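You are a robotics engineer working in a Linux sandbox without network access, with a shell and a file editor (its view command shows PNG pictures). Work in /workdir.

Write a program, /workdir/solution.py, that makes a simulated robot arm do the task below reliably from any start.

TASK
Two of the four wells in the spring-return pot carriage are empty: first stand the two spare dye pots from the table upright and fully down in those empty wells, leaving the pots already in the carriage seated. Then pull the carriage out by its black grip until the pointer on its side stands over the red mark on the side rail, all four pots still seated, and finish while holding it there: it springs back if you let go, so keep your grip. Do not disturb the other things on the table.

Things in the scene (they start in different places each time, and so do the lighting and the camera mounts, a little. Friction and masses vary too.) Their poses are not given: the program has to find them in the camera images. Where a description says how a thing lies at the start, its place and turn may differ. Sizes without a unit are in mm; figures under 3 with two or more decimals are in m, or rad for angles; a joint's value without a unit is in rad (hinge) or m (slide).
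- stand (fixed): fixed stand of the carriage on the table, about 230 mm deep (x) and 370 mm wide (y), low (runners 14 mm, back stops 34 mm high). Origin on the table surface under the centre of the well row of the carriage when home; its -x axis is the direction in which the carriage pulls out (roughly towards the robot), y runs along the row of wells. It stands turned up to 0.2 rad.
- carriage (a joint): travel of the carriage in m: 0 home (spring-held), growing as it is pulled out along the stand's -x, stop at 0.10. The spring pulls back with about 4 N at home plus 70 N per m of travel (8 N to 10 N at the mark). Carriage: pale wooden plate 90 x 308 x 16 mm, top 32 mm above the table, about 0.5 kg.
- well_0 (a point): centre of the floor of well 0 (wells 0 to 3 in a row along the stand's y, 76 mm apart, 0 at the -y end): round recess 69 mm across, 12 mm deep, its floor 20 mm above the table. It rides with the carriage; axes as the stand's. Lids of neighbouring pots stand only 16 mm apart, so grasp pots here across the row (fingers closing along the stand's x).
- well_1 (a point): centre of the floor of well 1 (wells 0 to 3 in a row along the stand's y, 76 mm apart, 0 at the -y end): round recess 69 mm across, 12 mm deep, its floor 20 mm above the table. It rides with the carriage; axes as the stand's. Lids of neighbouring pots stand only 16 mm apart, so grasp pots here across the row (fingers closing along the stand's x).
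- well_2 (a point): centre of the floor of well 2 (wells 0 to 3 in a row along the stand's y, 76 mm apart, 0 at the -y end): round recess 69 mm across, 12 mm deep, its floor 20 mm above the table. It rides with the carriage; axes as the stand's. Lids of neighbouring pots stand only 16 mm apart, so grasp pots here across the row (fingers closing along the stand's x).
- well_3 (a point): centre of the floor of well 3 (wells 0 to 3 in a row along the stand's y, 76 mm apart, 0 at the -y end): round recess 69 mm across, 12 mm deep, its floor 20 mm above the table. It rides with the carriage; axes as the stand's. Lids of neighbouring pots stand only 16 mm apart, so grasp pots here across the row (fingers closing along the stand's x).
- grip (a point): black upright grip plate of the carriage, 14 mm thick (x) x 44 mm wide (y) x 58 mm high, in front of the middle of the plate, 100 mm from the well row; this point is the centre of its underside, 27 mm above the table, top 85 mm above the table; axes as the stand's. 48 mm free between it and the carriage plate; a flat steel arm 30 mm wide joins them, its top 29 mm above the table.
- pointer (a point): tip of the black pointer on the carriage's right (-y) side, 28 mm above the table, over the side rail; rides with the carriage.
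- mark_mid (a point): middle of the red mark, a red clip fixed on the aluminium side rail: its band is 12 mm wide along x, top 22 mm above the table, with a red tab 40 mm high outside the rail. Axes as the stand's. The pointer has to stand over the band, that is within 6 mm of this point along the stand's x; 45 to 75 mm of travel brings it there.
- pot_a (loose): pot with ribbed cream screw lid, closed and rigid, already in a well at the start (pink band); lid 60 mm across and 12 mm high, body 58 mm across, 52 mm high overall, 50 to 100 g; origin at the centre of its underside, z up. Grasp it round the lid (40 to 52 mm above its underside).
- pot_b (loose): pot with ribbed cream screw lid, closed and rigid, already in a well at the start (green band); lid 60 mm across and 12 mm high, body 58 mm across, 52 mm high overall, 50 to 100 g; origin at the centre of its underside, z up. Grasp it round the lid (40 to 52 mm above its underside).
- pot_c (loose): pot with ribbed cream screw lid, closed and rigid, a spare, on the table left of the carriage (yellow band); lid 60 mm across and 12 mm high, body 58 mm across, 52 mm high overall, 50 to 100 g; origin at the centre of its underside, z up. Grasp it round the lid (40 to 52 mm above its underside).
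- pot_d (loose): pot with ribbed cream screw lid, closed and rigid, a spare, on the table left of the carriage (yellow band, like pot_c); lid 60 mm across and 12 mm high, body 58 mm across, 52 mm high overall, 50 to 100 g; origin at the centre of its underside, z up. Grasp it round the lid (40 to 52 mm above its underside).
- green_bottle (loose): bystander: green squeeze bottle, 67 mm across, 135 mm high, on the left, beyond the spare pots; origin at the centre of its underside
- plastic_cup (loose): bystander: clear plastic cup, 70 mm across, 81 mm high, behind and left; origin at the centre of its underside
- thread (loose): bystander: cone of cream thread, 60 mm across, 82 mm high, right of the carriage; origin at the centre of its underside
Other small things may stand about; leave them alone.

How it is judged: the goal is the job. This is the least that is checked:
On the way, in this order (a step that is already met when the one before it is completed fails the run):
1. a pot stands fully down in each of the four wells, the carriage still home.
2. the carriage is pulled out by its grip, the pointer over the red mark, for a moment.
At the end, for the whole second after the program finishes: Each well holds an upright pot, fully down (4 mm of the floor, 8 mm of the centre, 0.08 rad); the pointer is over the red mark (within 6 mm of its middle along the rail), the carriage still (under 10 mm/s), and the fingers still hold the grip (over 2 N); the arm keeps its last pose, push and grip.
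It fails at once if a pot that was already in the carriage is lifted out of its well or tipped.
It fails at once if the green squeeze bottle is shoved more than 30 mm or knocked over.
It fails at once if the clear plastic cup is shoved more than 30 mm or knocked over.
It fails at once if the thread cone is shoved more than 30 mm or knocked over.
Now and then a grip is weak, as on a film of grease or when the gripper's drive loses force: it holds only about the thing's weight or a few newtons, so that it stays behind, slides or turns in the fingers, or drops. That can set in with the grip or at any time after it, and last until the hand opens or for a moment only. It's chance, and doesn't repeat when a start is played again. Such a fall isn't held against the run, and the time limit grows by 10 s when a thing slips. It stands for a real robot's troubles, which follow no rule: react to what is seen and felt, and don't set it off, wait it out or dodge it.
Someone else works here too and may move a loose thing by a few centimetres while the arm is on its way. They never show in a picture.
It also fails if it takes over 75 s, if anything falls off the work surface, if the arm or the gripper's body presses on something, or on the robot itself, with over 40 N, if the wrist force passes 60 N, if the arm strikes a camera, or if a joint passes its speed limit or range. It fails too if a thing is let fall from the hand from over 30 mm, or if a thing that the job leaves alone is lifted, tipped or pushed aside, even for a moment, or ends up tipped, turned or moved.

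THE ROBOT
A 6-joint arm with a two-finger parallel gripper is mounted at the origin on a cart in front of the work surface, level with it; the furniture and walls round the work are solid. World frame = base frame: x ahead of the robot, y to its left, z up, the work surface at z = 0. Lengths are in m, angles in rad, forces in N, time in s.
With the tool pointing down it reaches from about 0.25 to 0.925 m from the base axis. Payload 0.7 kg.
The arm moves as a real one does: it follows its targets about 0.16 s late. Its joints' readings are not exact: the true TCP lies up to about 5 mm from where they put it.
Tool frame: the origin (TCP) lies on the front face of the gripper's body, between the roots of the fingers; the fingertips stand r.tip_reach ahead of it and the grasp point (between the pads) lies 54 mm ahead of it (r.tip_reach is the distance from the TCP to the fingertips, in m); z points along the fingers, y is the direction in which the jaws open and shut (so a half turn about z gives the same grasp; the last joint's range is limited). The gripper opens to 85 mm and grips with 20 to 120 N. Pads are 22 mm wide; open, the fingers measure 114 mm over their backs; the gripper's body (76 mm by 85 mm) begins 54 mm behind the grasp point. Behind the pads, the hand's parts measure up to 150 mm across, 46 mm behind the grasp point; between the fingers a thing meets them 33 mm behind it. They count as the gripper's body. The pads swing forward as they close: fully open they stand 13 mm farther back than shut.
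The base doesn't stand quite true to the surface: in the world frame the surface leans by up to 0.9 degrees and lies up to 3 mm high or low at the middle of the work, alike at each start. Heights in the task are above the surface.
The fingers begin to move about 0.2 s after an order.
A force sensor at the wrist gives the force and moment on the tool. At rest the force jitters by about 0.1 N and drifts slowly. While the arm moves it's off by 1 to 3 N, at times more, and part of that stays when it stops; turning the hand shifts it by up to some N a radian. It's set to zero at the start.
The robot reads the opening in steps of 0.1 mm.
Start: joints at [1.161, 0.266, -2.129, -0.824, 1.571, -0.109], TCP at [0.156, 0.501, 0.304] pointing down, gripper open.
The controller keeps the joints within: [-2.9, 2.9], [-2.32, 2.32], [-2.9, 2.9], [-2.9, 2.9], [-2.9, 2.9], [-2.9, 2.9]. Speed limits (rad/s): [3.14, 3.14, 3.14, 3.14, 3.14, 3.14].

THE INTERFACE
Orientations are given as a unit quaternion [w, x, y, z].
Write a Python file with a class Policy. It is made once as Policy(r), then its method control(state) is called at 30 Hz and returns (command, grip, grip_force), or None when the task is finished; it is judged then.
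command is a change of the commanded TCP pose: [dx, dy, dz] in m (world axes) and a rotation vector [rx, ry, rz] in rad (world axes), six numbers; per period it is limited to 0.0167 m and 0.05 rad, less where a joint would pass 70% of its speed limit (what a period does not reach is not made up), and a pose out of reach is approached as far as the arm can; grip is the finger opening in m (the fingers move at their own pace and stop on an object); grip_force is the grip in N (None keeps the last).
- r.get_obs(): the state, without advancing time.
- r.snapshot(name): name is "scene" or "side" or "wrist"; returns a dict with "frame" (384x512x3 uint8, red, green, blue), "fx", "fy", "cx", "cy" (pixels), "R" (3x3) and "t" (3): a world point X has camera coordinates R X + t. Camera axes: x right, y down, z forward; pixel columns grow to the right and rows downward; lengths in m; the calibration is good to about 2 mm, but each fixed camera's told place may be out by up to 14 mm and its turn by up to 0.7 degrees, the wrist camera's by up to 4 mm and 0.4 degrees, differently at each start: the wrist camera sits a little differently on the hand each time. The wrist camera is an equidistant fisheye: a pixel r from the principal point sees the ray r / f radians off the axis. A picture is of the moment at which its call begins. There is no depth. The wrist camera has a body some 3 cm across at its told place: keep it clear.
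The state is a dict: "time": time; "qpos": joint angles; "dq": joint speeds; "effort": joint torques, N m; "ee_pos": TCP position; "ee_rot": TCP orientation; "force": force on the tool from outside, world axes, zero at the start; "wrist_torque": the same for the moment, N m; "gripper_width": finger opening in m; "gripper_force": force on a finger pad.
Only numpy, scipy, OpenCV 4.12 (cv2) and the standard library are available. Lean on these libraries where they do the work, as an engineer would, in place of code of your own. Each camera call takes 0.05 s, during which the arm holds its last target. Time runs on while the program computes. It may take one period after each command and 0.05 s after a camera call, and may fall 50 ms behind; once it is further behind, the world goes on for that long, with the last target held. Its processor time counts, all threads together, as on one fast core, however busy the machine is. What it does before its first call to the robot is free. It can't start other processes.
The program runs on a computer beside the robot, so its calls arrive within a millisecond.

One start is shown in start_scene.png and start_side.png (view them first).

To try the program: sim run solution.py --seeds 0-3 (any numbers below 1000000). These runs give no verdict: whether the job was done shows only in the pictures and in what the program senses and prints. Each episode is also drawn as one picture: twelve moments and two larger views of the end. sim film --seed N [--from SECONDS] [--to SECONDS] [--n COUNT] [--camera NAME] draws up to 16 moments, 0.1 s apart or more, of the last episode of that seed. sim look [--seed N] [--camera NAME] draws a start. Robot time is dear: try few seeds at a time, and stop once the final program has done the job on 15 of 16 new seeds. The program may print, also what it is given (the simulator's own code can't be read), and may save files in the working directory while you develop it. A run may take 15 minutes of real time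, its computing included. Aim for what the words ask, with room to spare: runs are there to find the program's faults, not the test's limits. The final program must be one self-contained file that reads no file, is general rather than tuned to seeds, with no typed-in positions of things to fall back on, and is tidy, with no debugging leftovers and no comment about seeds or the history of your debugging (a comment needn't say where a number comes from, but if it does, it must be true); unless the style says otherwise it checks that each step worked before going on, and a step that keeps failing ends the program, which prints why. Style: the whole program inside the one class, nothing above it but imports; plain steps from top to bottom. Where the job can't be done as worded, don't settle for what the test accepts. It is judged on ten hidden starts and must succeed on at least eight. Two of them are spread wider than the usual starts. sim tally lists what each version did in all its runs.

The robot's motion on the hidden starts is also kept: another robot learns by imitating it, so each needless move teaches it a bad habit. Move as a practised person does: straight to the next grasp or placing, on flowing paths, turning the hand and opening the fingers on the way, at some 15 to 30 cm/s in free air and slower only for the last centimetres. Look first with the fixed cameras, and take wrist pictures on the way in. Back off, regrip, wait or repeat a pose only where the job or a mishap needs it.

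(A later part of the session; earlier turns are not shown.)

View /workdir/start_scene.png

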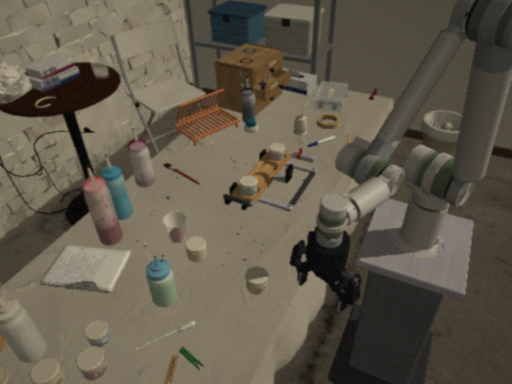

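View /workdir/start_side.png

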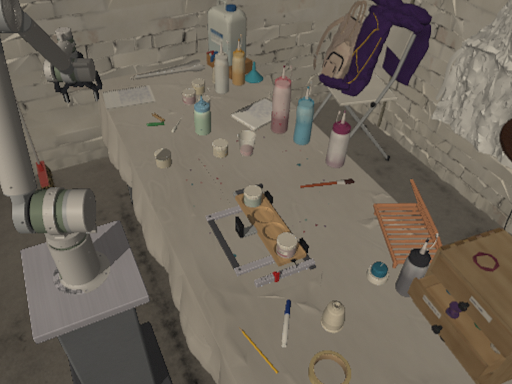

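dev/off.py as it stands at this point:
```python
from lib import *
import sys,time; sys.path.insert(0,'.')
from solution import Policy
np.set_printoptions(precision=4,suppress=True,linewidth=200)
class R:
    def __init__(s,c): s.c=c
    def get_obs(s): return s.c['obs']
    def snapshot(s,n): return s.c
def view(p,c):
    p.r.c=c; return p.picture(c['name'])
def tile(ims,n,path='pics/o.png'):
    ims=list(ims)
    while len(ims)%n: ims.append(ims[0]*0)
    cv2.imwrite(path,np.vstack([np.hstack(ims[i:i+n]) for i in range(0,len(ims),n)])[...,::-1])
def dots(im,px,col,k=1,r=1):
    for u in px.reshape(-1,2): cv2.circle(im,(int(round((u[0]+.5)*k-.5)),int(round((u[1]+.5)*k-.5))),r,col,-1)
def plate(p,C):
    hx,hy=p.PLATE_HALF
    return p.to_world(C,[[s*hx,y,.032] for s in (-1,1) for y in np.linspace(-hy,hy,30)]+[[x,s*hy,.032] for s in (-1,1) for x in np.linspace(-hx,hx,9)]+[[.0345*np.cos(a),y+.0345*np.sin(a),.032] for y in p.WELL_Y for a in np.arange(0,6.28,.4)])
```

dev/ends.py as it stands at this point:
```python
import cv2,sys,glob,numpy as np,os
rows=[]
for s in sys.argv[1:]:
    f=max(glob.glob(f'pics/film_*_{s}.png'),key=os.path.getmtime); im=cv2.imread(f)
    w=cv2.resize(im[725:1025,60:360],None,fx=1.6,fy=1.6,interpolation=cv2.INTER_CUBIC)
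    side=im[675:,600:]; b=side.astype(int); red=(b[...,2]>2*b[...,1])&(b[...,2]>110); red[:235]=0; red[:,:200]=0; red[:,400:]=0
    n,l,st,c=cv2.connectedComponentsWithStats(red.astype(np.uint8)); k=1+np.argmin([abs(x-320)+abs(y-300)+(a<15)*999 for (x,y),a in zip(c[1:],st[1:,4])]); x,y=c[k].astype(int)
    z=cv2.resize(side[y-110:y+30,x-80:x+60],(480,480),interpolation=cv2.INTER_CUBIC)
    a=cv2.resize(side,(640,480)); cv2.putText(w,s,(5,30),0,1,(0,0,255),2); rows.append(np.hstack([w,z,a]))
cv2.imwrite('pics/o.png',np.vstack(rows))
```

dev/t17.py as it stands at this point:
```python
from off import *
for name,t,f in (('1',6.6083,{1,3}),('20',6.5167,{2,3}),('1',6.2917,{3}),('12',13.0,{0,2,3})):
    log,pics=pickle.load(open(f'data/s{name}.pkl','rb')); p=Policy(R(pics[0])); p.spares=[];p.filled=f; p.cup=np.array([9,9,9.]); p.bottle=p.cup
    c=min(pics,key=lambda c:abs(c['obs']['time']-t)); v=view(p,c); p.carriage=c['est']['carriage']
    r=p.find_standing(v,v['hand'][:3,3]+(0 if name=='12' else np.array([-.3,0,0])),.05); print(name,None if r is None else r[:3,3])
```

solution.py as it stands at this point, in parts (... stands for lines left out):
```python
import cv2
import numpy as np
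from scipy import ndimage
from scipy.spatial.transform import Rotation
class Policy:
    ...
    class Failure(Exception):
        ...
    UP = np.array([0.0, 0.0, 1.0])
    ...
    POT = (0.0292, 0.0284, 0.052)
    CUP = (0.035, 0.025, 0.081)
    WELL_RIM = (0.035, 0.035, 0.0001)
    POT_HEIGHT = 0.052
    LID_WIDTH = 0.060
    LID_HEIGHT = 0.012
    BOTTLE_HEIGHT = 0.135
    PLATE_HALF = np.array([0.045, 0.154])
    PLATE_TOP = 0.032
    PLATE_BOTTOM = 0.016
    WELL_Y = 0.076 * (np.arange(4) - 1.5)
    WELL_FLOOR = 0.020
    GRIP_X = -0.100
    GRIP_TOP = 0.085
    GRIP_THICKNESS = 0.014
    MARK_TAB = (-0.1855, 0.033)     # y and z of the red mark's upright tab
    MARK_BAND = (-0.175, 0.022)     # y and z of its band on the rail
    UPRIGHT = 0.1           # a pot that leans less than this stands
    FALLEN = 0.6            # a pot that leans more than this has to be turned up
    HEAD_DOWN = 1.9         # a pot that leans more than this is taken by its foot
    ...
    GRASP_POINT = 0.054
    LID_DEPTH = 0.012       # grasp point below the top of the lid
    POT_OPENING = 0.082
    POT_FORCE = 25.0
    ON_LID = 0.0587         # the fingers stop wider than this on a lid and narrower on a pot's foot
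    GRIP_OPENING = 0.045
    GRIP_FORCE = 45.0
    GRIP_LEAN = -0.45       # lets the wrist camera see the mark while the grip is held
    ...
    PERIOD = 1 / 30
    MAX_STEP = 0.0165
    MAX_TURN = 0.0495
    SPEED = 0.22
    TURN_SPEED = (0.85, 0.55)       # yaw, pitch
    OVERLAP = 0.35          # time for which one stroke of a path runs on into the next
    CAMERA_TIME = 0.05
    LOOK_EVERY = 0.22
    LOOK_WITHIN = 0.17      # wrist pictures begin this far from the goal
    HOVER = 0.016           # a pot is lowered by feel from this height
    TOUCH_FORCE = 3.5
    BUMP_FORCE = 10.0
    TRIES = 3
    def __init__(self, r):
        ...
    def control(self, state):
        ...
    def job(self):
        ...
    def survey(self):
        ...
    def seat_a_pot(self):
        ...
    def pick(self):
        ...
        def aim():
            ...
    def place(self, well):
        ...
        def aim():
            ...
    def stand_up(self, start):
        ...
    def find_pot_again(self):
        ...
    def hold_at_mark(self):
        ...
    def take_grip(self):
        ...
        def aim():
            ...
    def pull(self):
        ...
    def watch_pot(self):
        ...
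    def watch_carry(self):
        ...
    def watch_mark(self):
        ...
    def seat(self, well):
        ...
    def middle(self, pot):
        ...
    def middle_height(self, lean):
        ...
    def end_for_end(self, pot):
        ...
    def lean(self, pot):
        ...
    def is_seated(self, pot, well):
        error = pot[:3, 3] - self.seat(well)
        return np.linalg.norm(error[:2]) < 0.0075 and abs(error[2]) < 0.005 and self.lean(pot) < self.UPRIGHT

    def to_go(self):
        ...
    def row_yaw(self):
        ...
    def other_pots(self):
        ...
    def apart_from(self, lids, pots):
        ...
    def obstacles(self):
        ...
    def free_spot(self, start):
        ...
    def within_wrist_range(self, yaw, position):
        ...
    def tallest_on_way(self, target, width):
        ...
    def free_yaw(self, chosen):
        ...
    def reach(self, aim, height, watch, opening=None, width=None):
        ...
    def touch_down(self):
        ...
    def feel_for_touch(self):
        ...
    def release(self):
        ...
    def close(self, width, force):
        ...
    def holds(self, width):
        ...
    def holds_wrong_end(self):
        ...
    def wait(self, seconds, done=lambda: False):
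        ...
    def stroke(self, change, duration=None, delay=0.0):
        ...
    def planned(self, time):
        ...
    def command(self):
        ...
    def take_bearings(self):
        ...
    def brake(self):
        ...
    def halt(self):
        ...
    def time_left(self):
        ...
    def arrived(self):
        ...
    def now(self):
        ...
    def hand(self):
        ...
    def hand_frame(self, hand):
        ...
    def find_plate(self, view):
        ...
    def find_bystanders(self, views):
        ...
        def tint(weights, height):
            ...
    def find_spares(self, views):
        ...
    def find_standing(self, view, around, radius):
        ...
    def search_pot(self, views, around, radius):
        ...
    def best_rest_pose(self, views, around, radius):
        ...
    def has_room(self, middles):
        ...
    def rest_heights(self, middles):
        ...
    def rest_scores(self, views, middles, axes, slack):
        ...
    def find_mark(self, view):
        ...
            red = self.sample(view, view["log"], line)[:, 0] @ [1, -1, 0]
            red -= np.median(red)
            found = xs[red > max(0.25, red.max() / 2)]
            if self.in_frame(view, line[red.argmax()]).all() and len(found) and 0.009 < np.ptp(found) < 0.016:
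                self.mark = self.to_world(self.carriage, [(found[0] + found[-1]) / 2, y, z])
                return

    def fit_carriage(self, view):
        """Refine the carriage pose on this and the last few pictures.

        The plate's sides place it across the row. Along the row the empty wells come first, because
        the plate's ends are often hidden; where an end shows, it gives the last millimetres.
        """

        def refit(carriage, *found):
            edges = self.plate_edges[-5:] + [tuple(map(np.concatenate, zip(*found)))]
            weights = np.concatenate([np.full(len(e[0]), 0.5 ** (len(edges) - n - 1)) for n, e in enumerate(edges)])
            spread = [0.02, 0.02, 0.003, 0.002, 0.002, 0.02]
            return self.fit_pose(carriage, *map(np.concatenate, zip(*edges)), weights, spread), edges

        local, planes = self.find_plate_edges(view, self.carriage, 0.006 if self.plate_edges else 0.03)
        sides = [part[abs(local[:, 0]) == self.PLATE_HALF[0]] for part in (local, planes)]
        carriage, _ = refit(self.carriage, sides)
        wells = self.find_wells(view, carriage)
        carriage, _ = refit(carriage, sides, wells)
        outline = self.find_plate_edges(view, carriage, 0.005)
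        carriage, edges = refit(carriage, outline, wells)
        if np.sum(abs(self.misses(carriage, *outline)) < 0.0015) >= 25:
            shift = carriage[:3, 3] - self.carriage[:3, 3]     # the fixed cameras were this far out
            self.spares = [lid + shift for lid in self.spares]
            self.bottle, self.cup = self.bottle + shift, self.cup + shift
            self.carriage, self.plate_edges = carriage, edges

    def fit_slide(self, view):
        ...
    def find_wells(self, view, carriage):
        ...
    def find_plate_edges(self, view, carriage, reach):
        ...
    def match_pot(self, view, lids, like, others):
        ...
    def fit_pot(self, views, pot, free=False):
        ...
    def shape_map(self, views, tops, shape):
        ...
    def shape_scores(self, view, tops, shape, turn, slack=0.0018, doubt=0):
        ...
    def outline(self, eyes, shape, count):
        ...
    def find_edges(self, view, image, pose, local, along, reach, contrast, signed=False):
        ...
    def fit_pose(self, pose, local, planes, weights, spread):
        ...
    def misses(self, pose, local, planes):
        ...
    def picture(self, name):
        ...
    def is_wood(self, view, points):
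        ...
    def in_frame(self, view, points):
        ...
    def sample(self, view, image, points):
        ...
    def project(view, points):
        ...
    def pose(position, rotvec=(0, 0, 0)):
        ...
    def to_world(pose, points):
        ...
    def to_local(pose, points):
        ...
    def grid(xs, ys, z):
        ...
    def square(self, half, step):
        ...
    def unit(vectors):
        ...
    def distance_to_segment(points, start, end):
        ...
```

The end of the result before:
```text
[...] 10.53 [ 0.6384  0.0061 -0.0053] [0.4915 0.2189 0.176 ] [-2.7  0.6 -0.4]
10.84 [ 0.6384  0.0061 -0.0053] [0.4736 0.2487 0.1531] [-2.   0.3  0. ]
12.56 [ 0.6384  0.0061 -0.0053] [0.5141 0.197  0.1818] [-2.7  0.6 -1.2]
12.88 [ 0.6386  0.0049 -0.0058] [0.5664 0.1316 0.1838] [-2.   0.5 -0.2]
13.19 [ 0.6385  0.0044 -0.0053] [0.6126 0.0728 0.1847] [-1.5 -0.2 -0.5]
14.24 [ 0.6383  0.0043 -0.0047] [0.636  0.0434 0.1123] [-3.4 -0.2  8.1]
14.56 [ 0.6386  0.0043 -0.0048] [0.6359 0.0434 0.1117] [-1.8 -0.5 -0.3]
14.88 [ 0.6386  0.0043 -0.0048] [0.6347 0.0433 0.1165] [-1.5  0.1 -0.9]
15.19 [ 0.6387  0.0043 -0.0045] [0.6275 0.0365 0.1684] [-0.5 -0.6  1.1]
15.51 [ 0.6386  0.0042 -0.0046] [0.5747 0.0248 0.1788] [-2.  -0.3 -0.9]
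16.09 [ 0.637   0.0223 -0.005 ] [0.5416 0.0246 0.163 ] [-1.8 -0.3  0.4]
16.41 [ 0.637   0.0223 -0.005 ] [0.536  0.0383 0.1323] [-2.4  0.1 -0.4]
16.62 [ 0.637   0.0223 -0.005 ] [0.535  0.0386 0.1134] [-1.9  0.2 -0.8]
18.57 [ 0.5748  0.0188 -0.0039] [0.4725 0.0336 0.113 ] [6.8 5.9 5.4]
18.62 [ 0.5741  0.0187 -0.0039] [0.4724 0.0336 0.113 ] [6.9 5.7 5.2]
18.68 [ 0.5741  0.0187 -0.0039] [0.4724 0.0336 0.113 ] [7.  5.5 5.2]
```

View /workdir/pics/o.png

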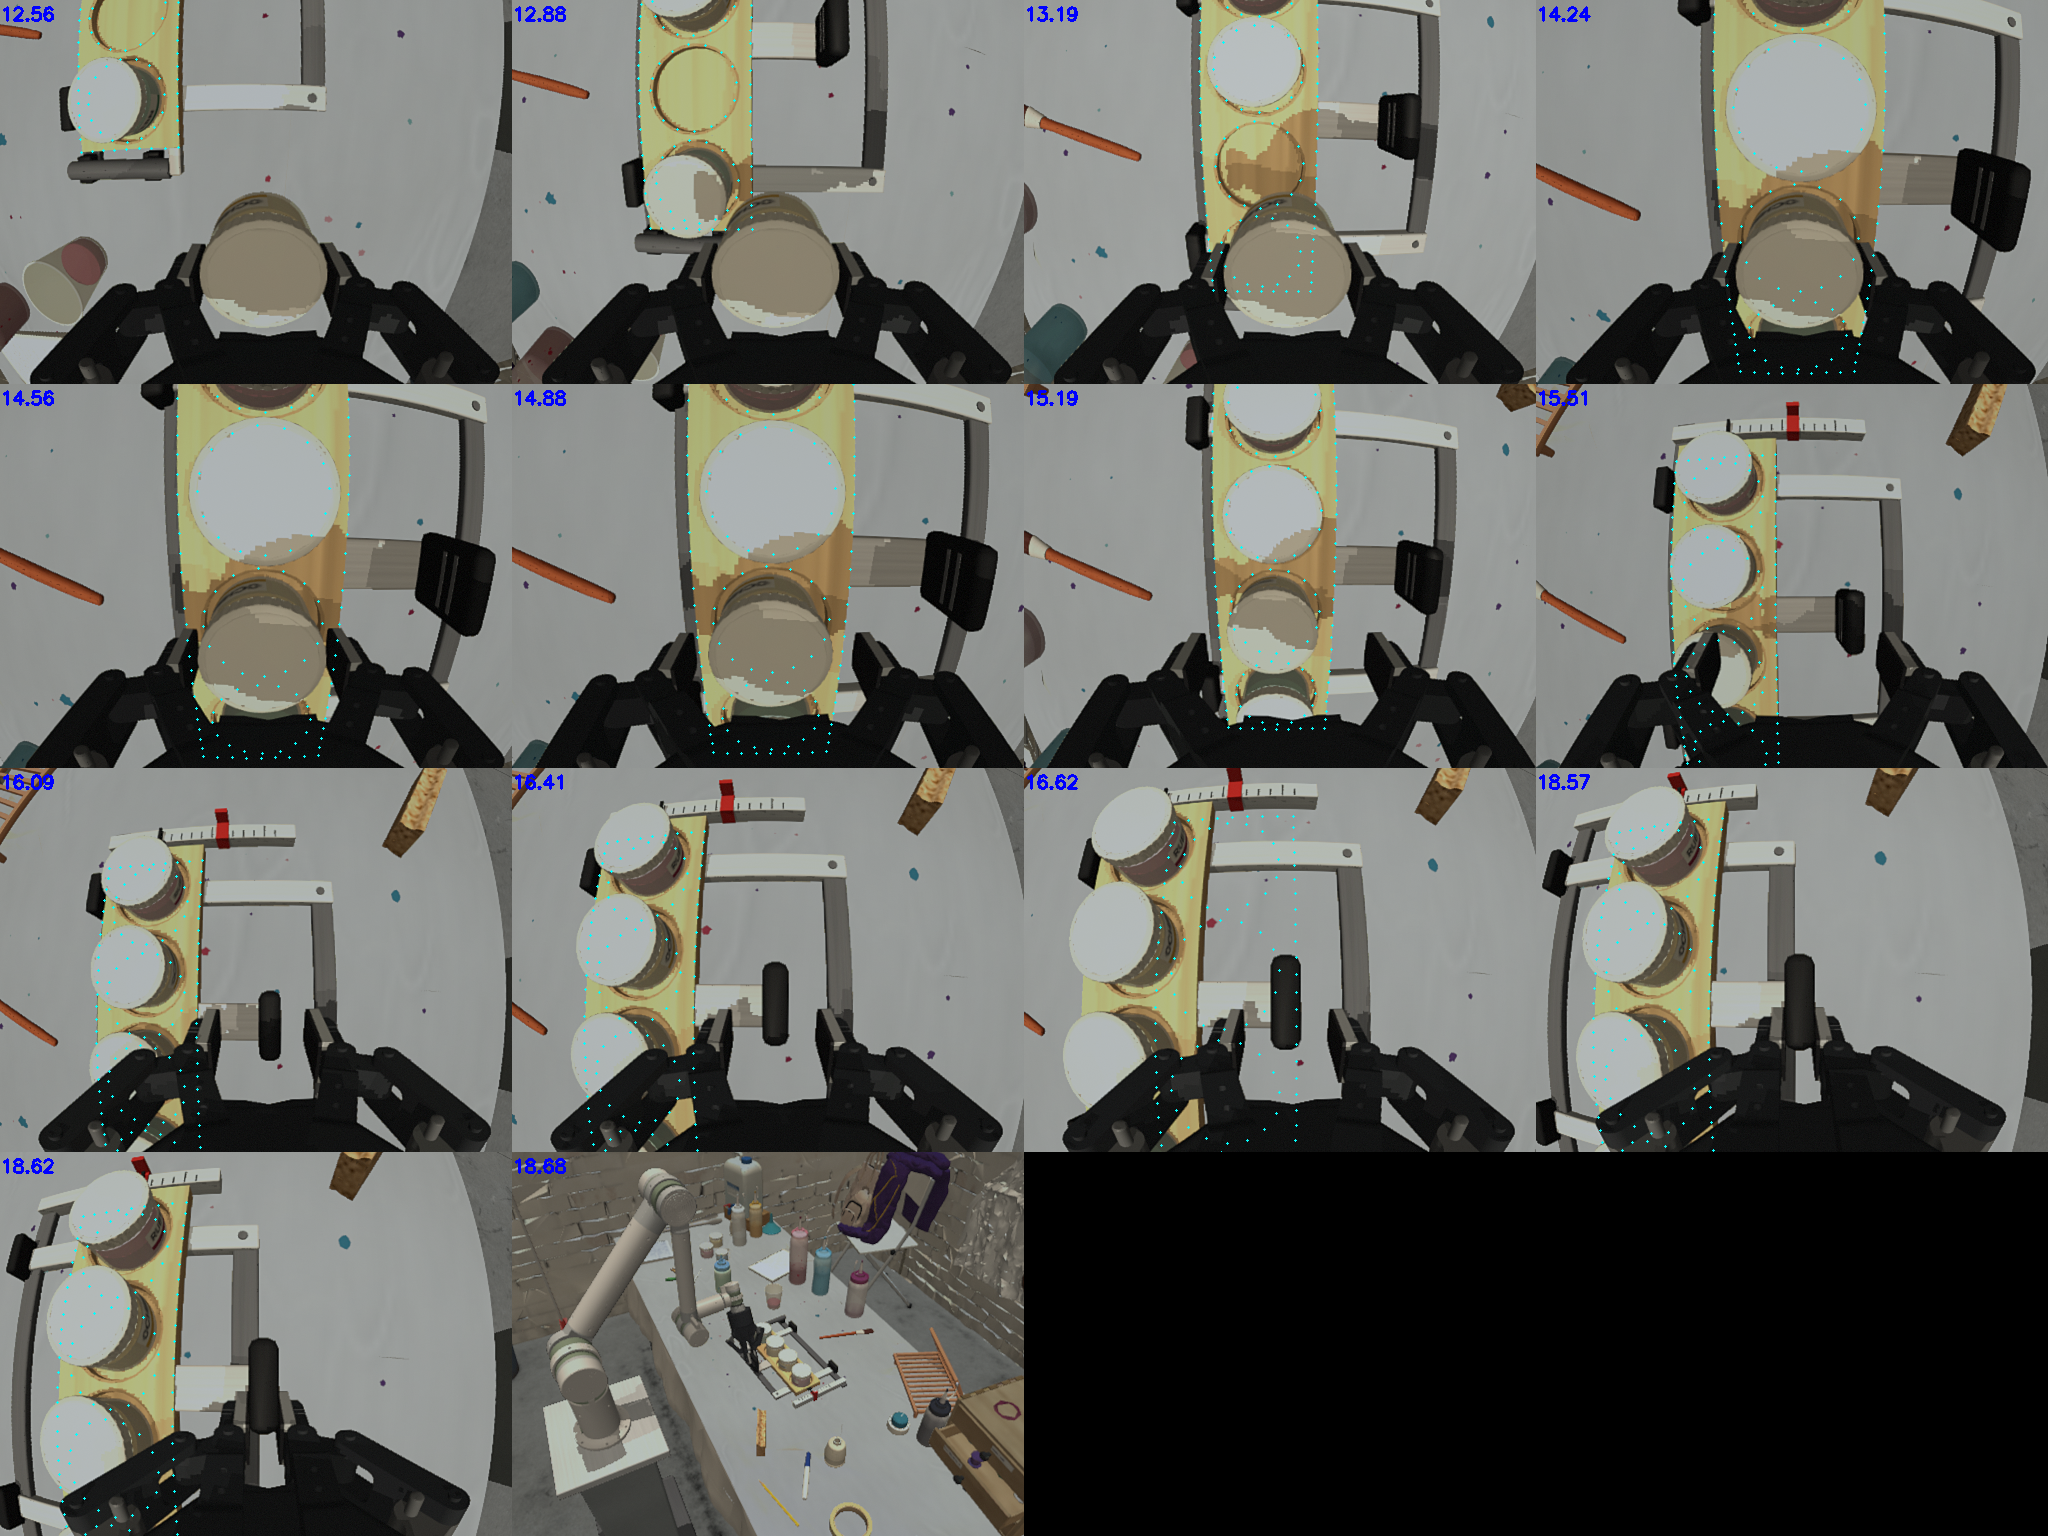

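```bash
cd /workdir && cp solution.py dev/sol_v39.py && cat > dev/t23.py <<'EOF'
from off import *
from multiprocessing import Pool
cv2.setNumThreads(1)
F={'114':{0,3},'26':{0,1},'37':{0,2},'7':{0,2},'23':{1,3},'24':{0,3},'1':{1,3},'2':{0,2},'14':{0,3},'20':{2,3},'5':{2,3},'11':{0,3},'12':{2,3},'drop6b':{1,2},'103':{1,3}}
def job(name):
    log,pics=pickle.load(open(f'data/s{name}.pkl','rb')); p=Policy(R(pics[0])); p.spares=[]; p.cup=p.bottle=np.zeros(3)
    seq=[]; nd=0
    for i,c in enumerate(pics[:-2]):
        if c['name']!='wrist': continue
        v=view(p,c); w=c['obs']['gripper_width']; hold=abs(w-.06)<.002; C=c['est']['carriage']
        d=p.to_local(C,v['hand'][:3,3])
        if nd==2:
            if w<.02: break
            seq.append(('look',v))
        elif hold and np.hypot(d[0],max(abs(d[1])-.12,0))<.17 and not(name=='drop6b' and c['obs']['time']<30):
            if d[2]<.08 and abs(d[0])<.02: seq+=[('down',C),('look',v),('fill',0)]; nd+=1
            elif d[2]>.09: seq.append(('look',v))
    ref=[x for k,x in seq if k=='down']
    rng=np.random.default_rng(0); out=[]
    for t in range(10):
        p.carriage=ref[0]@p.pose([rng.uniform(-.015,.015),rng.uniform(-.025,.025),0],[0,0,rng.uniform(-.03,.03)]); p.carriage[2,3]=0
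        p.filled=set(F[name]); p.plate_edges=[]; r=[]; g=[]
        for k,x in seq:
            if k=='look':
                p.fit_carriage(x)
                if len(p.filled)==4: g.append(p.to_local(ref[1],p.carriage[:3,3])[1])
            elif k=='down':
                w=min(set(range(4))-p.filled); r.append((p.to_local(ref[len(r)],p.seat(w))-[0,p.WELL_Y[w],.072])[1])
            else: p.filled.add(w)
        out.append(r+[g[np.argmax(np.abs(g))]])
    o=np.array(out)*1000
    return '%-7s'%name+' || '.join('%5.1f..%5.1f'%(o[:,j].min(0),o[:,j].max(0)) for j in range(o.shape[1]))
with Pool(4) as pool: print('\n'.join(pool.map(job,list(F))))
EOF
export OMP_NUM_THREADS=1 OPENBLAS_NUM_THREADS=1; echo before; python3 dev/t23.py
python3 - <<'EOF'
s=open('/workdir/solution.py').read()
def rep(a,b):
    global s
    assert s.count(a)==1,(s.count(a),a)
    s=s.replace(a,b)
def between(a,b,new):
    global s
    i=s.index(a); j=s.index(b,i)
    s=s[:i]+new+s[j:]
between('''    def fit_carriage(self, view):''','''        local, planes = self.find_plate_edges(view, self.carriage, 0.006''','''    def fit_carriage(self, view):
        """Refine the carriage pose on this and the last few pictures.

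        The plate's sides place it across the row. Along the row the empty wells come first, then the
        plate's ends, which are often hidden; while neither shows, it is anchored where it is.
        """

        def refit(carriage, *found):
            edges = self.plate_edges[-5:] + [tuple(map(np.concatenate, zip(*found)))]
            anchor = np.zeros((1, 3)), np.r_[carriage[:3, 1], carriage[:3, 1] @ carriage[:3, 3]][None]
            weights = [np.full(len(e[0]), 0.5 ** (len(edges) - n - 1)) for n, e in enumerate(edges)]
            local, planes = map(np.concatenate, zip(*edges, anchor))
            spread = [0.02, 0.02, 0.003, 0.002, 0.002, 0.02]
            return self.fit_pose(carriage, local, planes, np.concatenate(weights + [[2.0]]), spread), edges

''')
rep("abs(error[2]) < 0.005 and","abs(error[2]) < 0.006 and")
open('/workdir/solution.py','w').write(s)
EOF
echo after; python3 dev/t23.py
```

```text
before
114     -0.3..  0.7 ||  -0.3.. -0.0 ||  19.8.. 20.5
26      -1.4.. -0.3 ||  -1.8.. -0.6 ||   2.3..  2.4
37      -0.7.. -0.0 ||  -0.1.. -0.1 ||  -3.1.. -3.0
7       -1.9.. -1.5 ||  -0.3.. -0.2 ||  -2.2.. -2.1
23      -0.0..  0.2 ||   0.6..  1.7 ||   2.4.. 20.0
24      -0.8.. -0.3 ||  -0.4.. -0.4 ||   1.6..  1.6
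1       -0.1..  0.2 ||   0.2..  0.4 ||   2.2..  2.3
2       -3.4.. -2.3 ||  -2.9.. -1.7 ||  -2.5.. -2.5
14      -0.1..  0.0 ||  -0.4..  0.1 ||   2.0..  2.1
20      -0.3.. -0.1 ||  -0.1..  0.0 ||  -0.3.. -0.3
5       -0.7.. -0.4 ||  -1.7.. -1.6 ||  -1.5.. -1.4
11      -0.6.. -0.4 ||  -1.4.. -1.4 ||  -3.1.. -3.0
12      -0.7.. -0.3 ||  -0.7.. -0.2 ||  -0.5.. -0.5
drop6b  -0.1.. -0.1 ||  -0.2.. -0.2 ||   2.3..  2.3
103      0.0..  0.1 ||  -0.7..  0.0 ||   1.2..  1.3
after
114     -0.3..  0.5 ||  -1.0.. -0.2 ||  -1.2..  1.2
26      -1.8.. -1.0 ||  -3.0.. -0.8 ||   1.8..  1.9
37      -1.1.. -0.1 ||  -0.1.. -0.0 ||   0.7..  0.7
7       -1.9.. -1.2 ||  -0.3.. -0.2 ||  -1.0..  1.0
23      -0.0..  0.2 ||   0.6..  2.0 ||   2.2..  2.3
24      -1.2.. -0.6 ||  -0.4..  0.8 ||   1.4..  1.5
1       -0.1..  0.1 ||  -0.2..  1.6 ||   2.1..  2.3
2       -3.5.. -1.0 ||  -3.0.. -0.2 ||  -2.5.. -2.4
14      -0.2.. -0.0 ||  -0.1..  0.1 ||   2.0..  2.0
20      -0.3.. -0.2 ||  -1.1.. -0.2 ||  -0.4.. -0.3
5       -0.7.. -0.6 ||  -1.9.. -1.8 ||  -1.0.. -0.9
11      -1.4.. -0.6 ||  -1.6.. -1.5 ||  -2.8.. -2.6
12      -0.7.. -0.4 ||  -0.8.. -0.2 ||  -0.4.. -0.4
drop6b  -0.2.. -0.1 ||  -0.2.. -0.1 ||   2.2..  2.2
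103      0.0..  0.1 ||   1.0..  1.5 ||   1.1..  1.4
```

```bash
cd /workdir && awk 'length>120{print NR": "length}' solution.py; md5sum solution.py; sim run solution.py --seeds 120-123 | grep -v drawn; python3 dev/ends.py 120 121 122 123
```

View /workdir/pics/o.png

```text
4deda38a915e0725f8c9b7af8905d084  solution.py
seed 120: ran (24.7 s, 0.65 s of it while the program computed)
  peaks (forces smoothed over 0.04 s; joint_speed as a share of its limit): {'wrist_N': 18.96, 'joint_speed': 0.37}
seed 121: ran (18.1 s, 0.68 s of it while the program computed)
  peaks (forces smoothed over 0.04 s; joint_speed as a share of its limit): {'wrist_N': 16.45, 'joint_speed': 0.3}; upsets: ['pot_c was moved 15 mm at 2.6 s']
seed 122: ran (20.5 s, 0.68 s of it while the program computed)
  peaks (forces smoothed over 0.04 s; joint_speed as a share of its limit): {'wrist_N': 19.99, 'joint_speed': 0.32}; upsets: ['pot_c was moved 25 mm at 3.9 s']
seed 123: ran (22.63 s, 0.53 s of it while the program computed)
  peaks (forces smoothed over 0.04 s; joint_speed as a share of its limit): {'wrist_N': 18.34, 'joint_speed': 0.34}; upsets: ['pot_c was moved 18 mm at 2.2 s']
4 run
```

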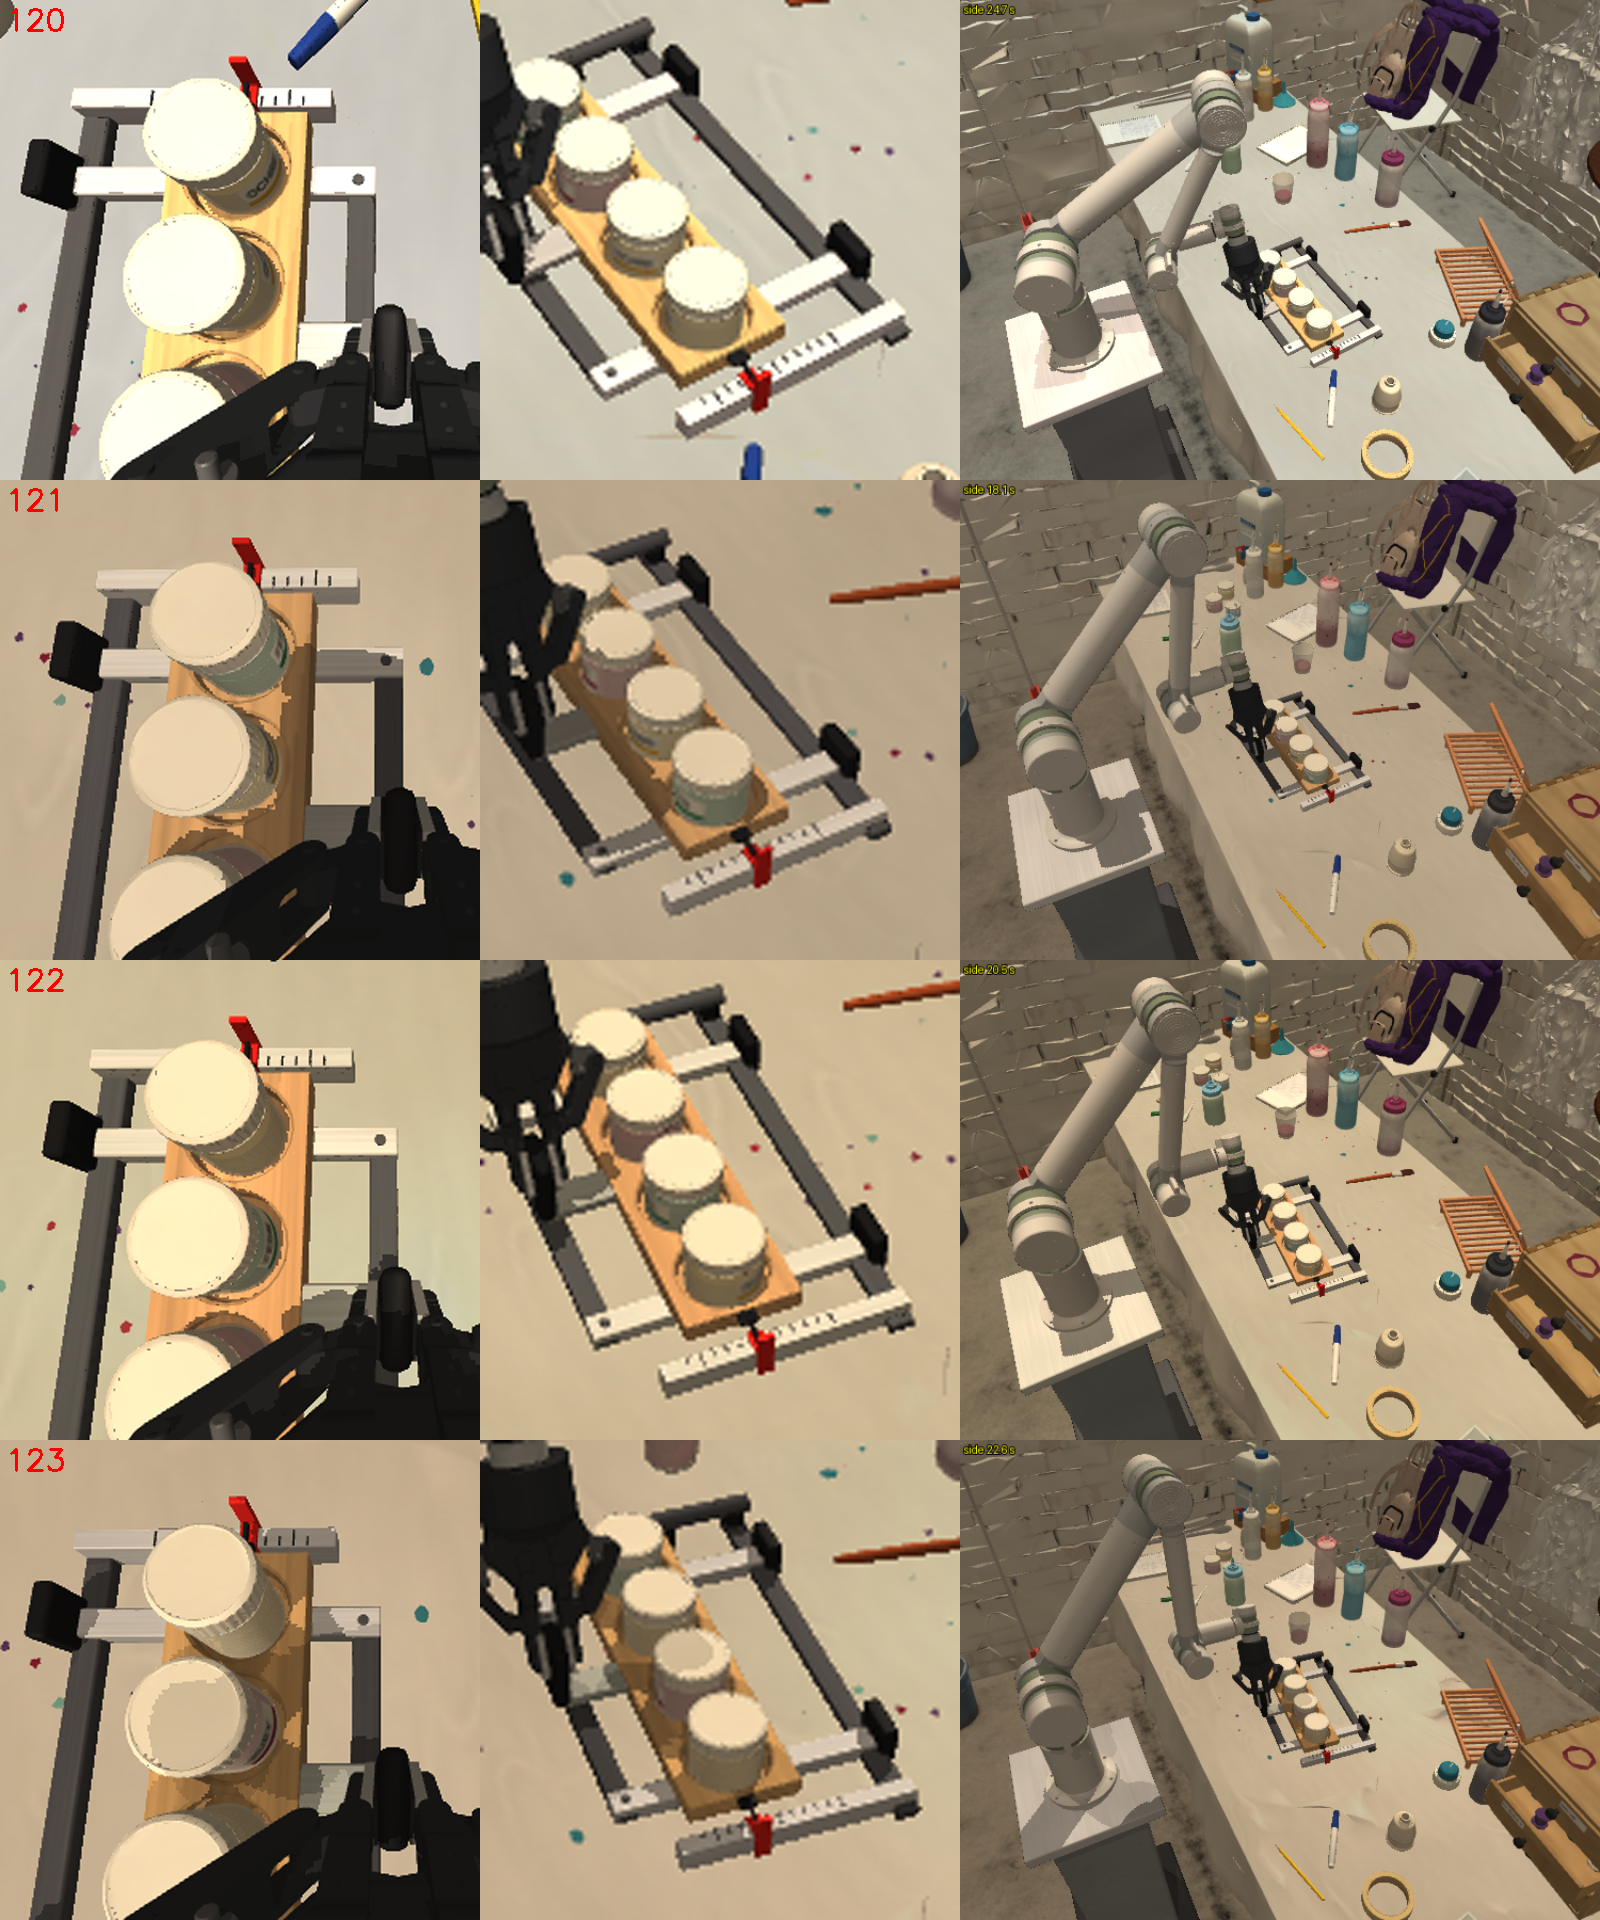

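```bash
cd /workdir && a=$(sim film --seed 120 --from 3 --to 21 --n 16 --camera side | awk '{print $2}'); b=$(sim film --seed 123 --from 3 --to 19 --n 16 --camera side | awk '{print $2}'); python3 -c "
import cv2,numpy as np
a,b=cv2.imread('$a'),cv2.imread('$b'); print(a.shape); cv2.imwrite('pics/o.png',a); cv2.imwrite('pics/o1.png',b)"
```

View /workdir/pics/o.png

View /workdir/pics/o1.png

```text
(900, 1200, 3)
```

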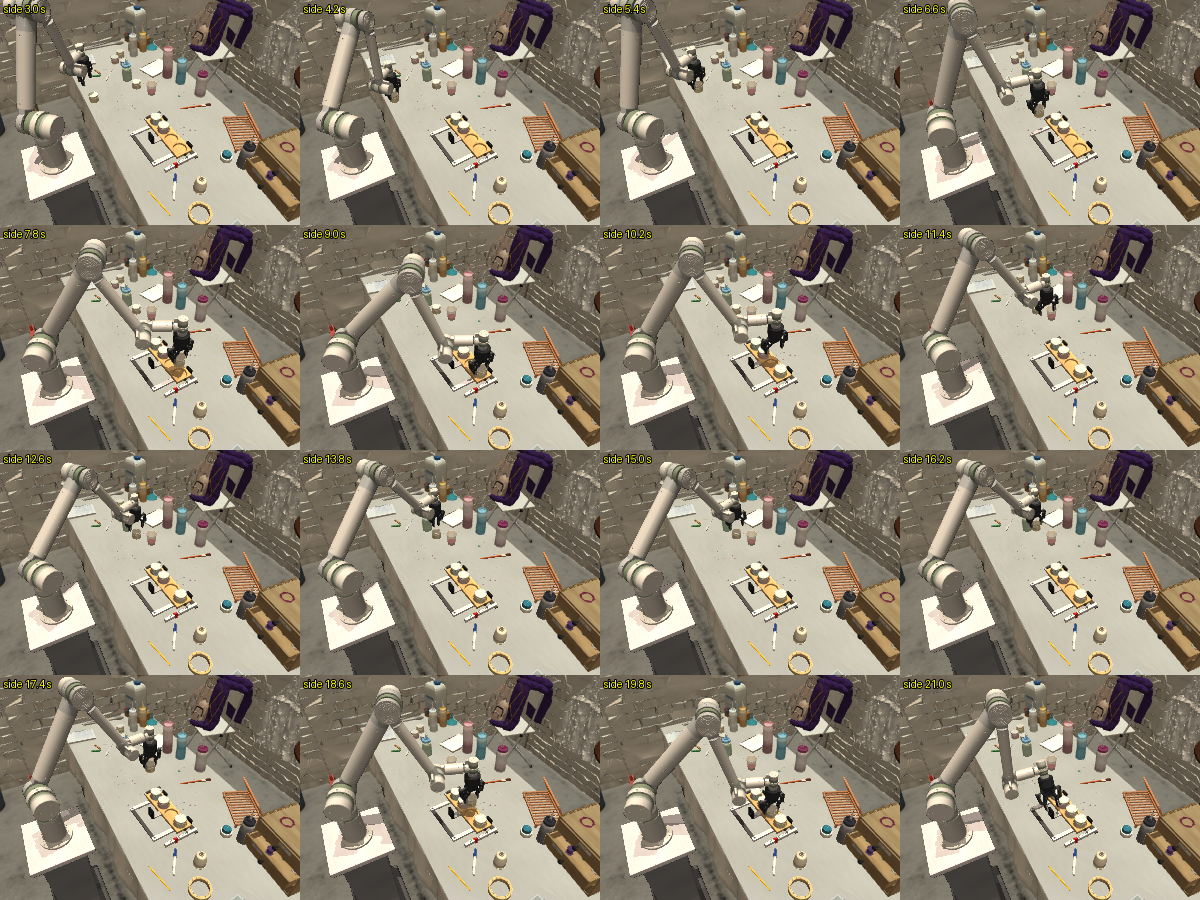

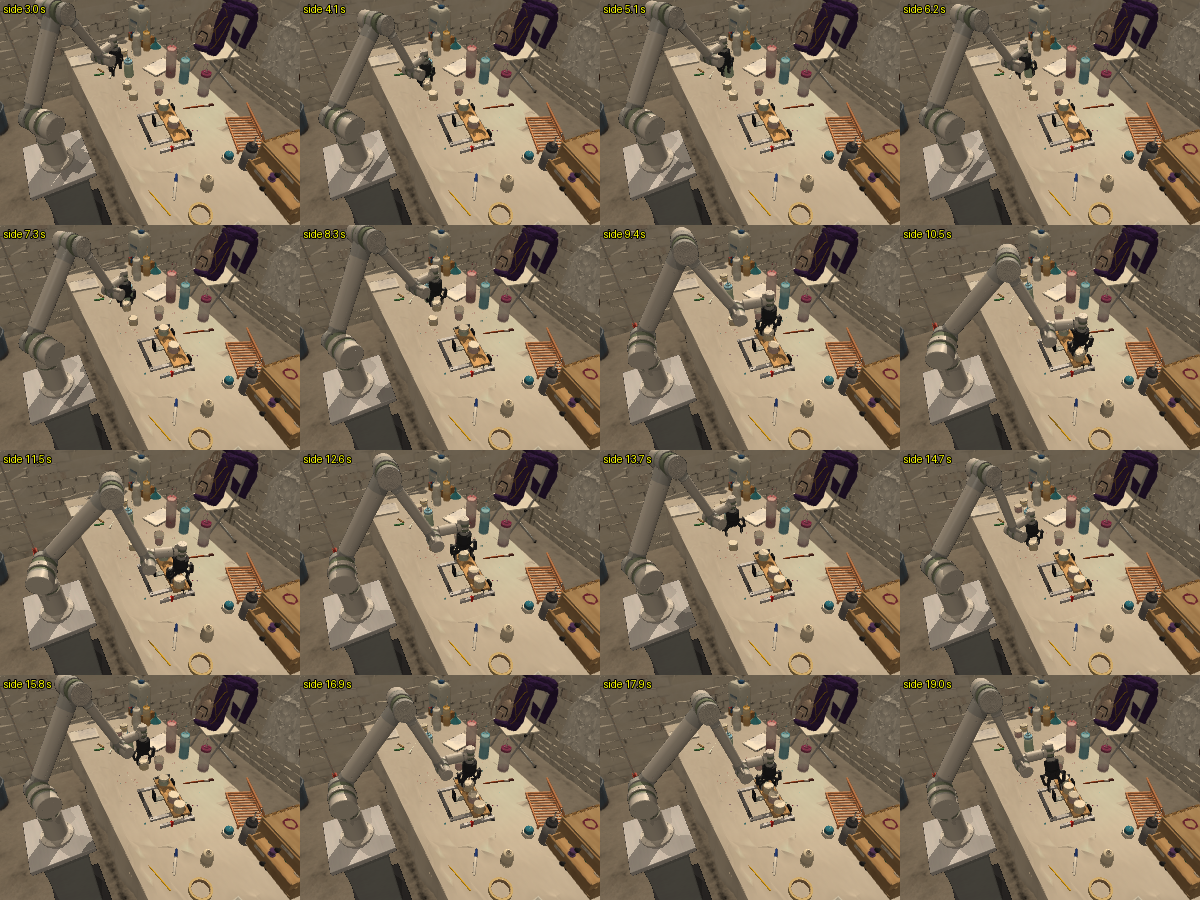

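```bash
cd /workdir && a=$(sim film --seed 120 --from 12.4 --to 13.9 --n 16 --camera wrist | awk '{print $2}'); b=$(sim film --seed 123 --from 3.6 --to 5.1 --n 16 --camera wrist | awk '{print $2}'); cp $a pics/o.png; cp $b pics/o1.png
```

View /workdir/pics/o.png

View /workdir/pics/o1.png

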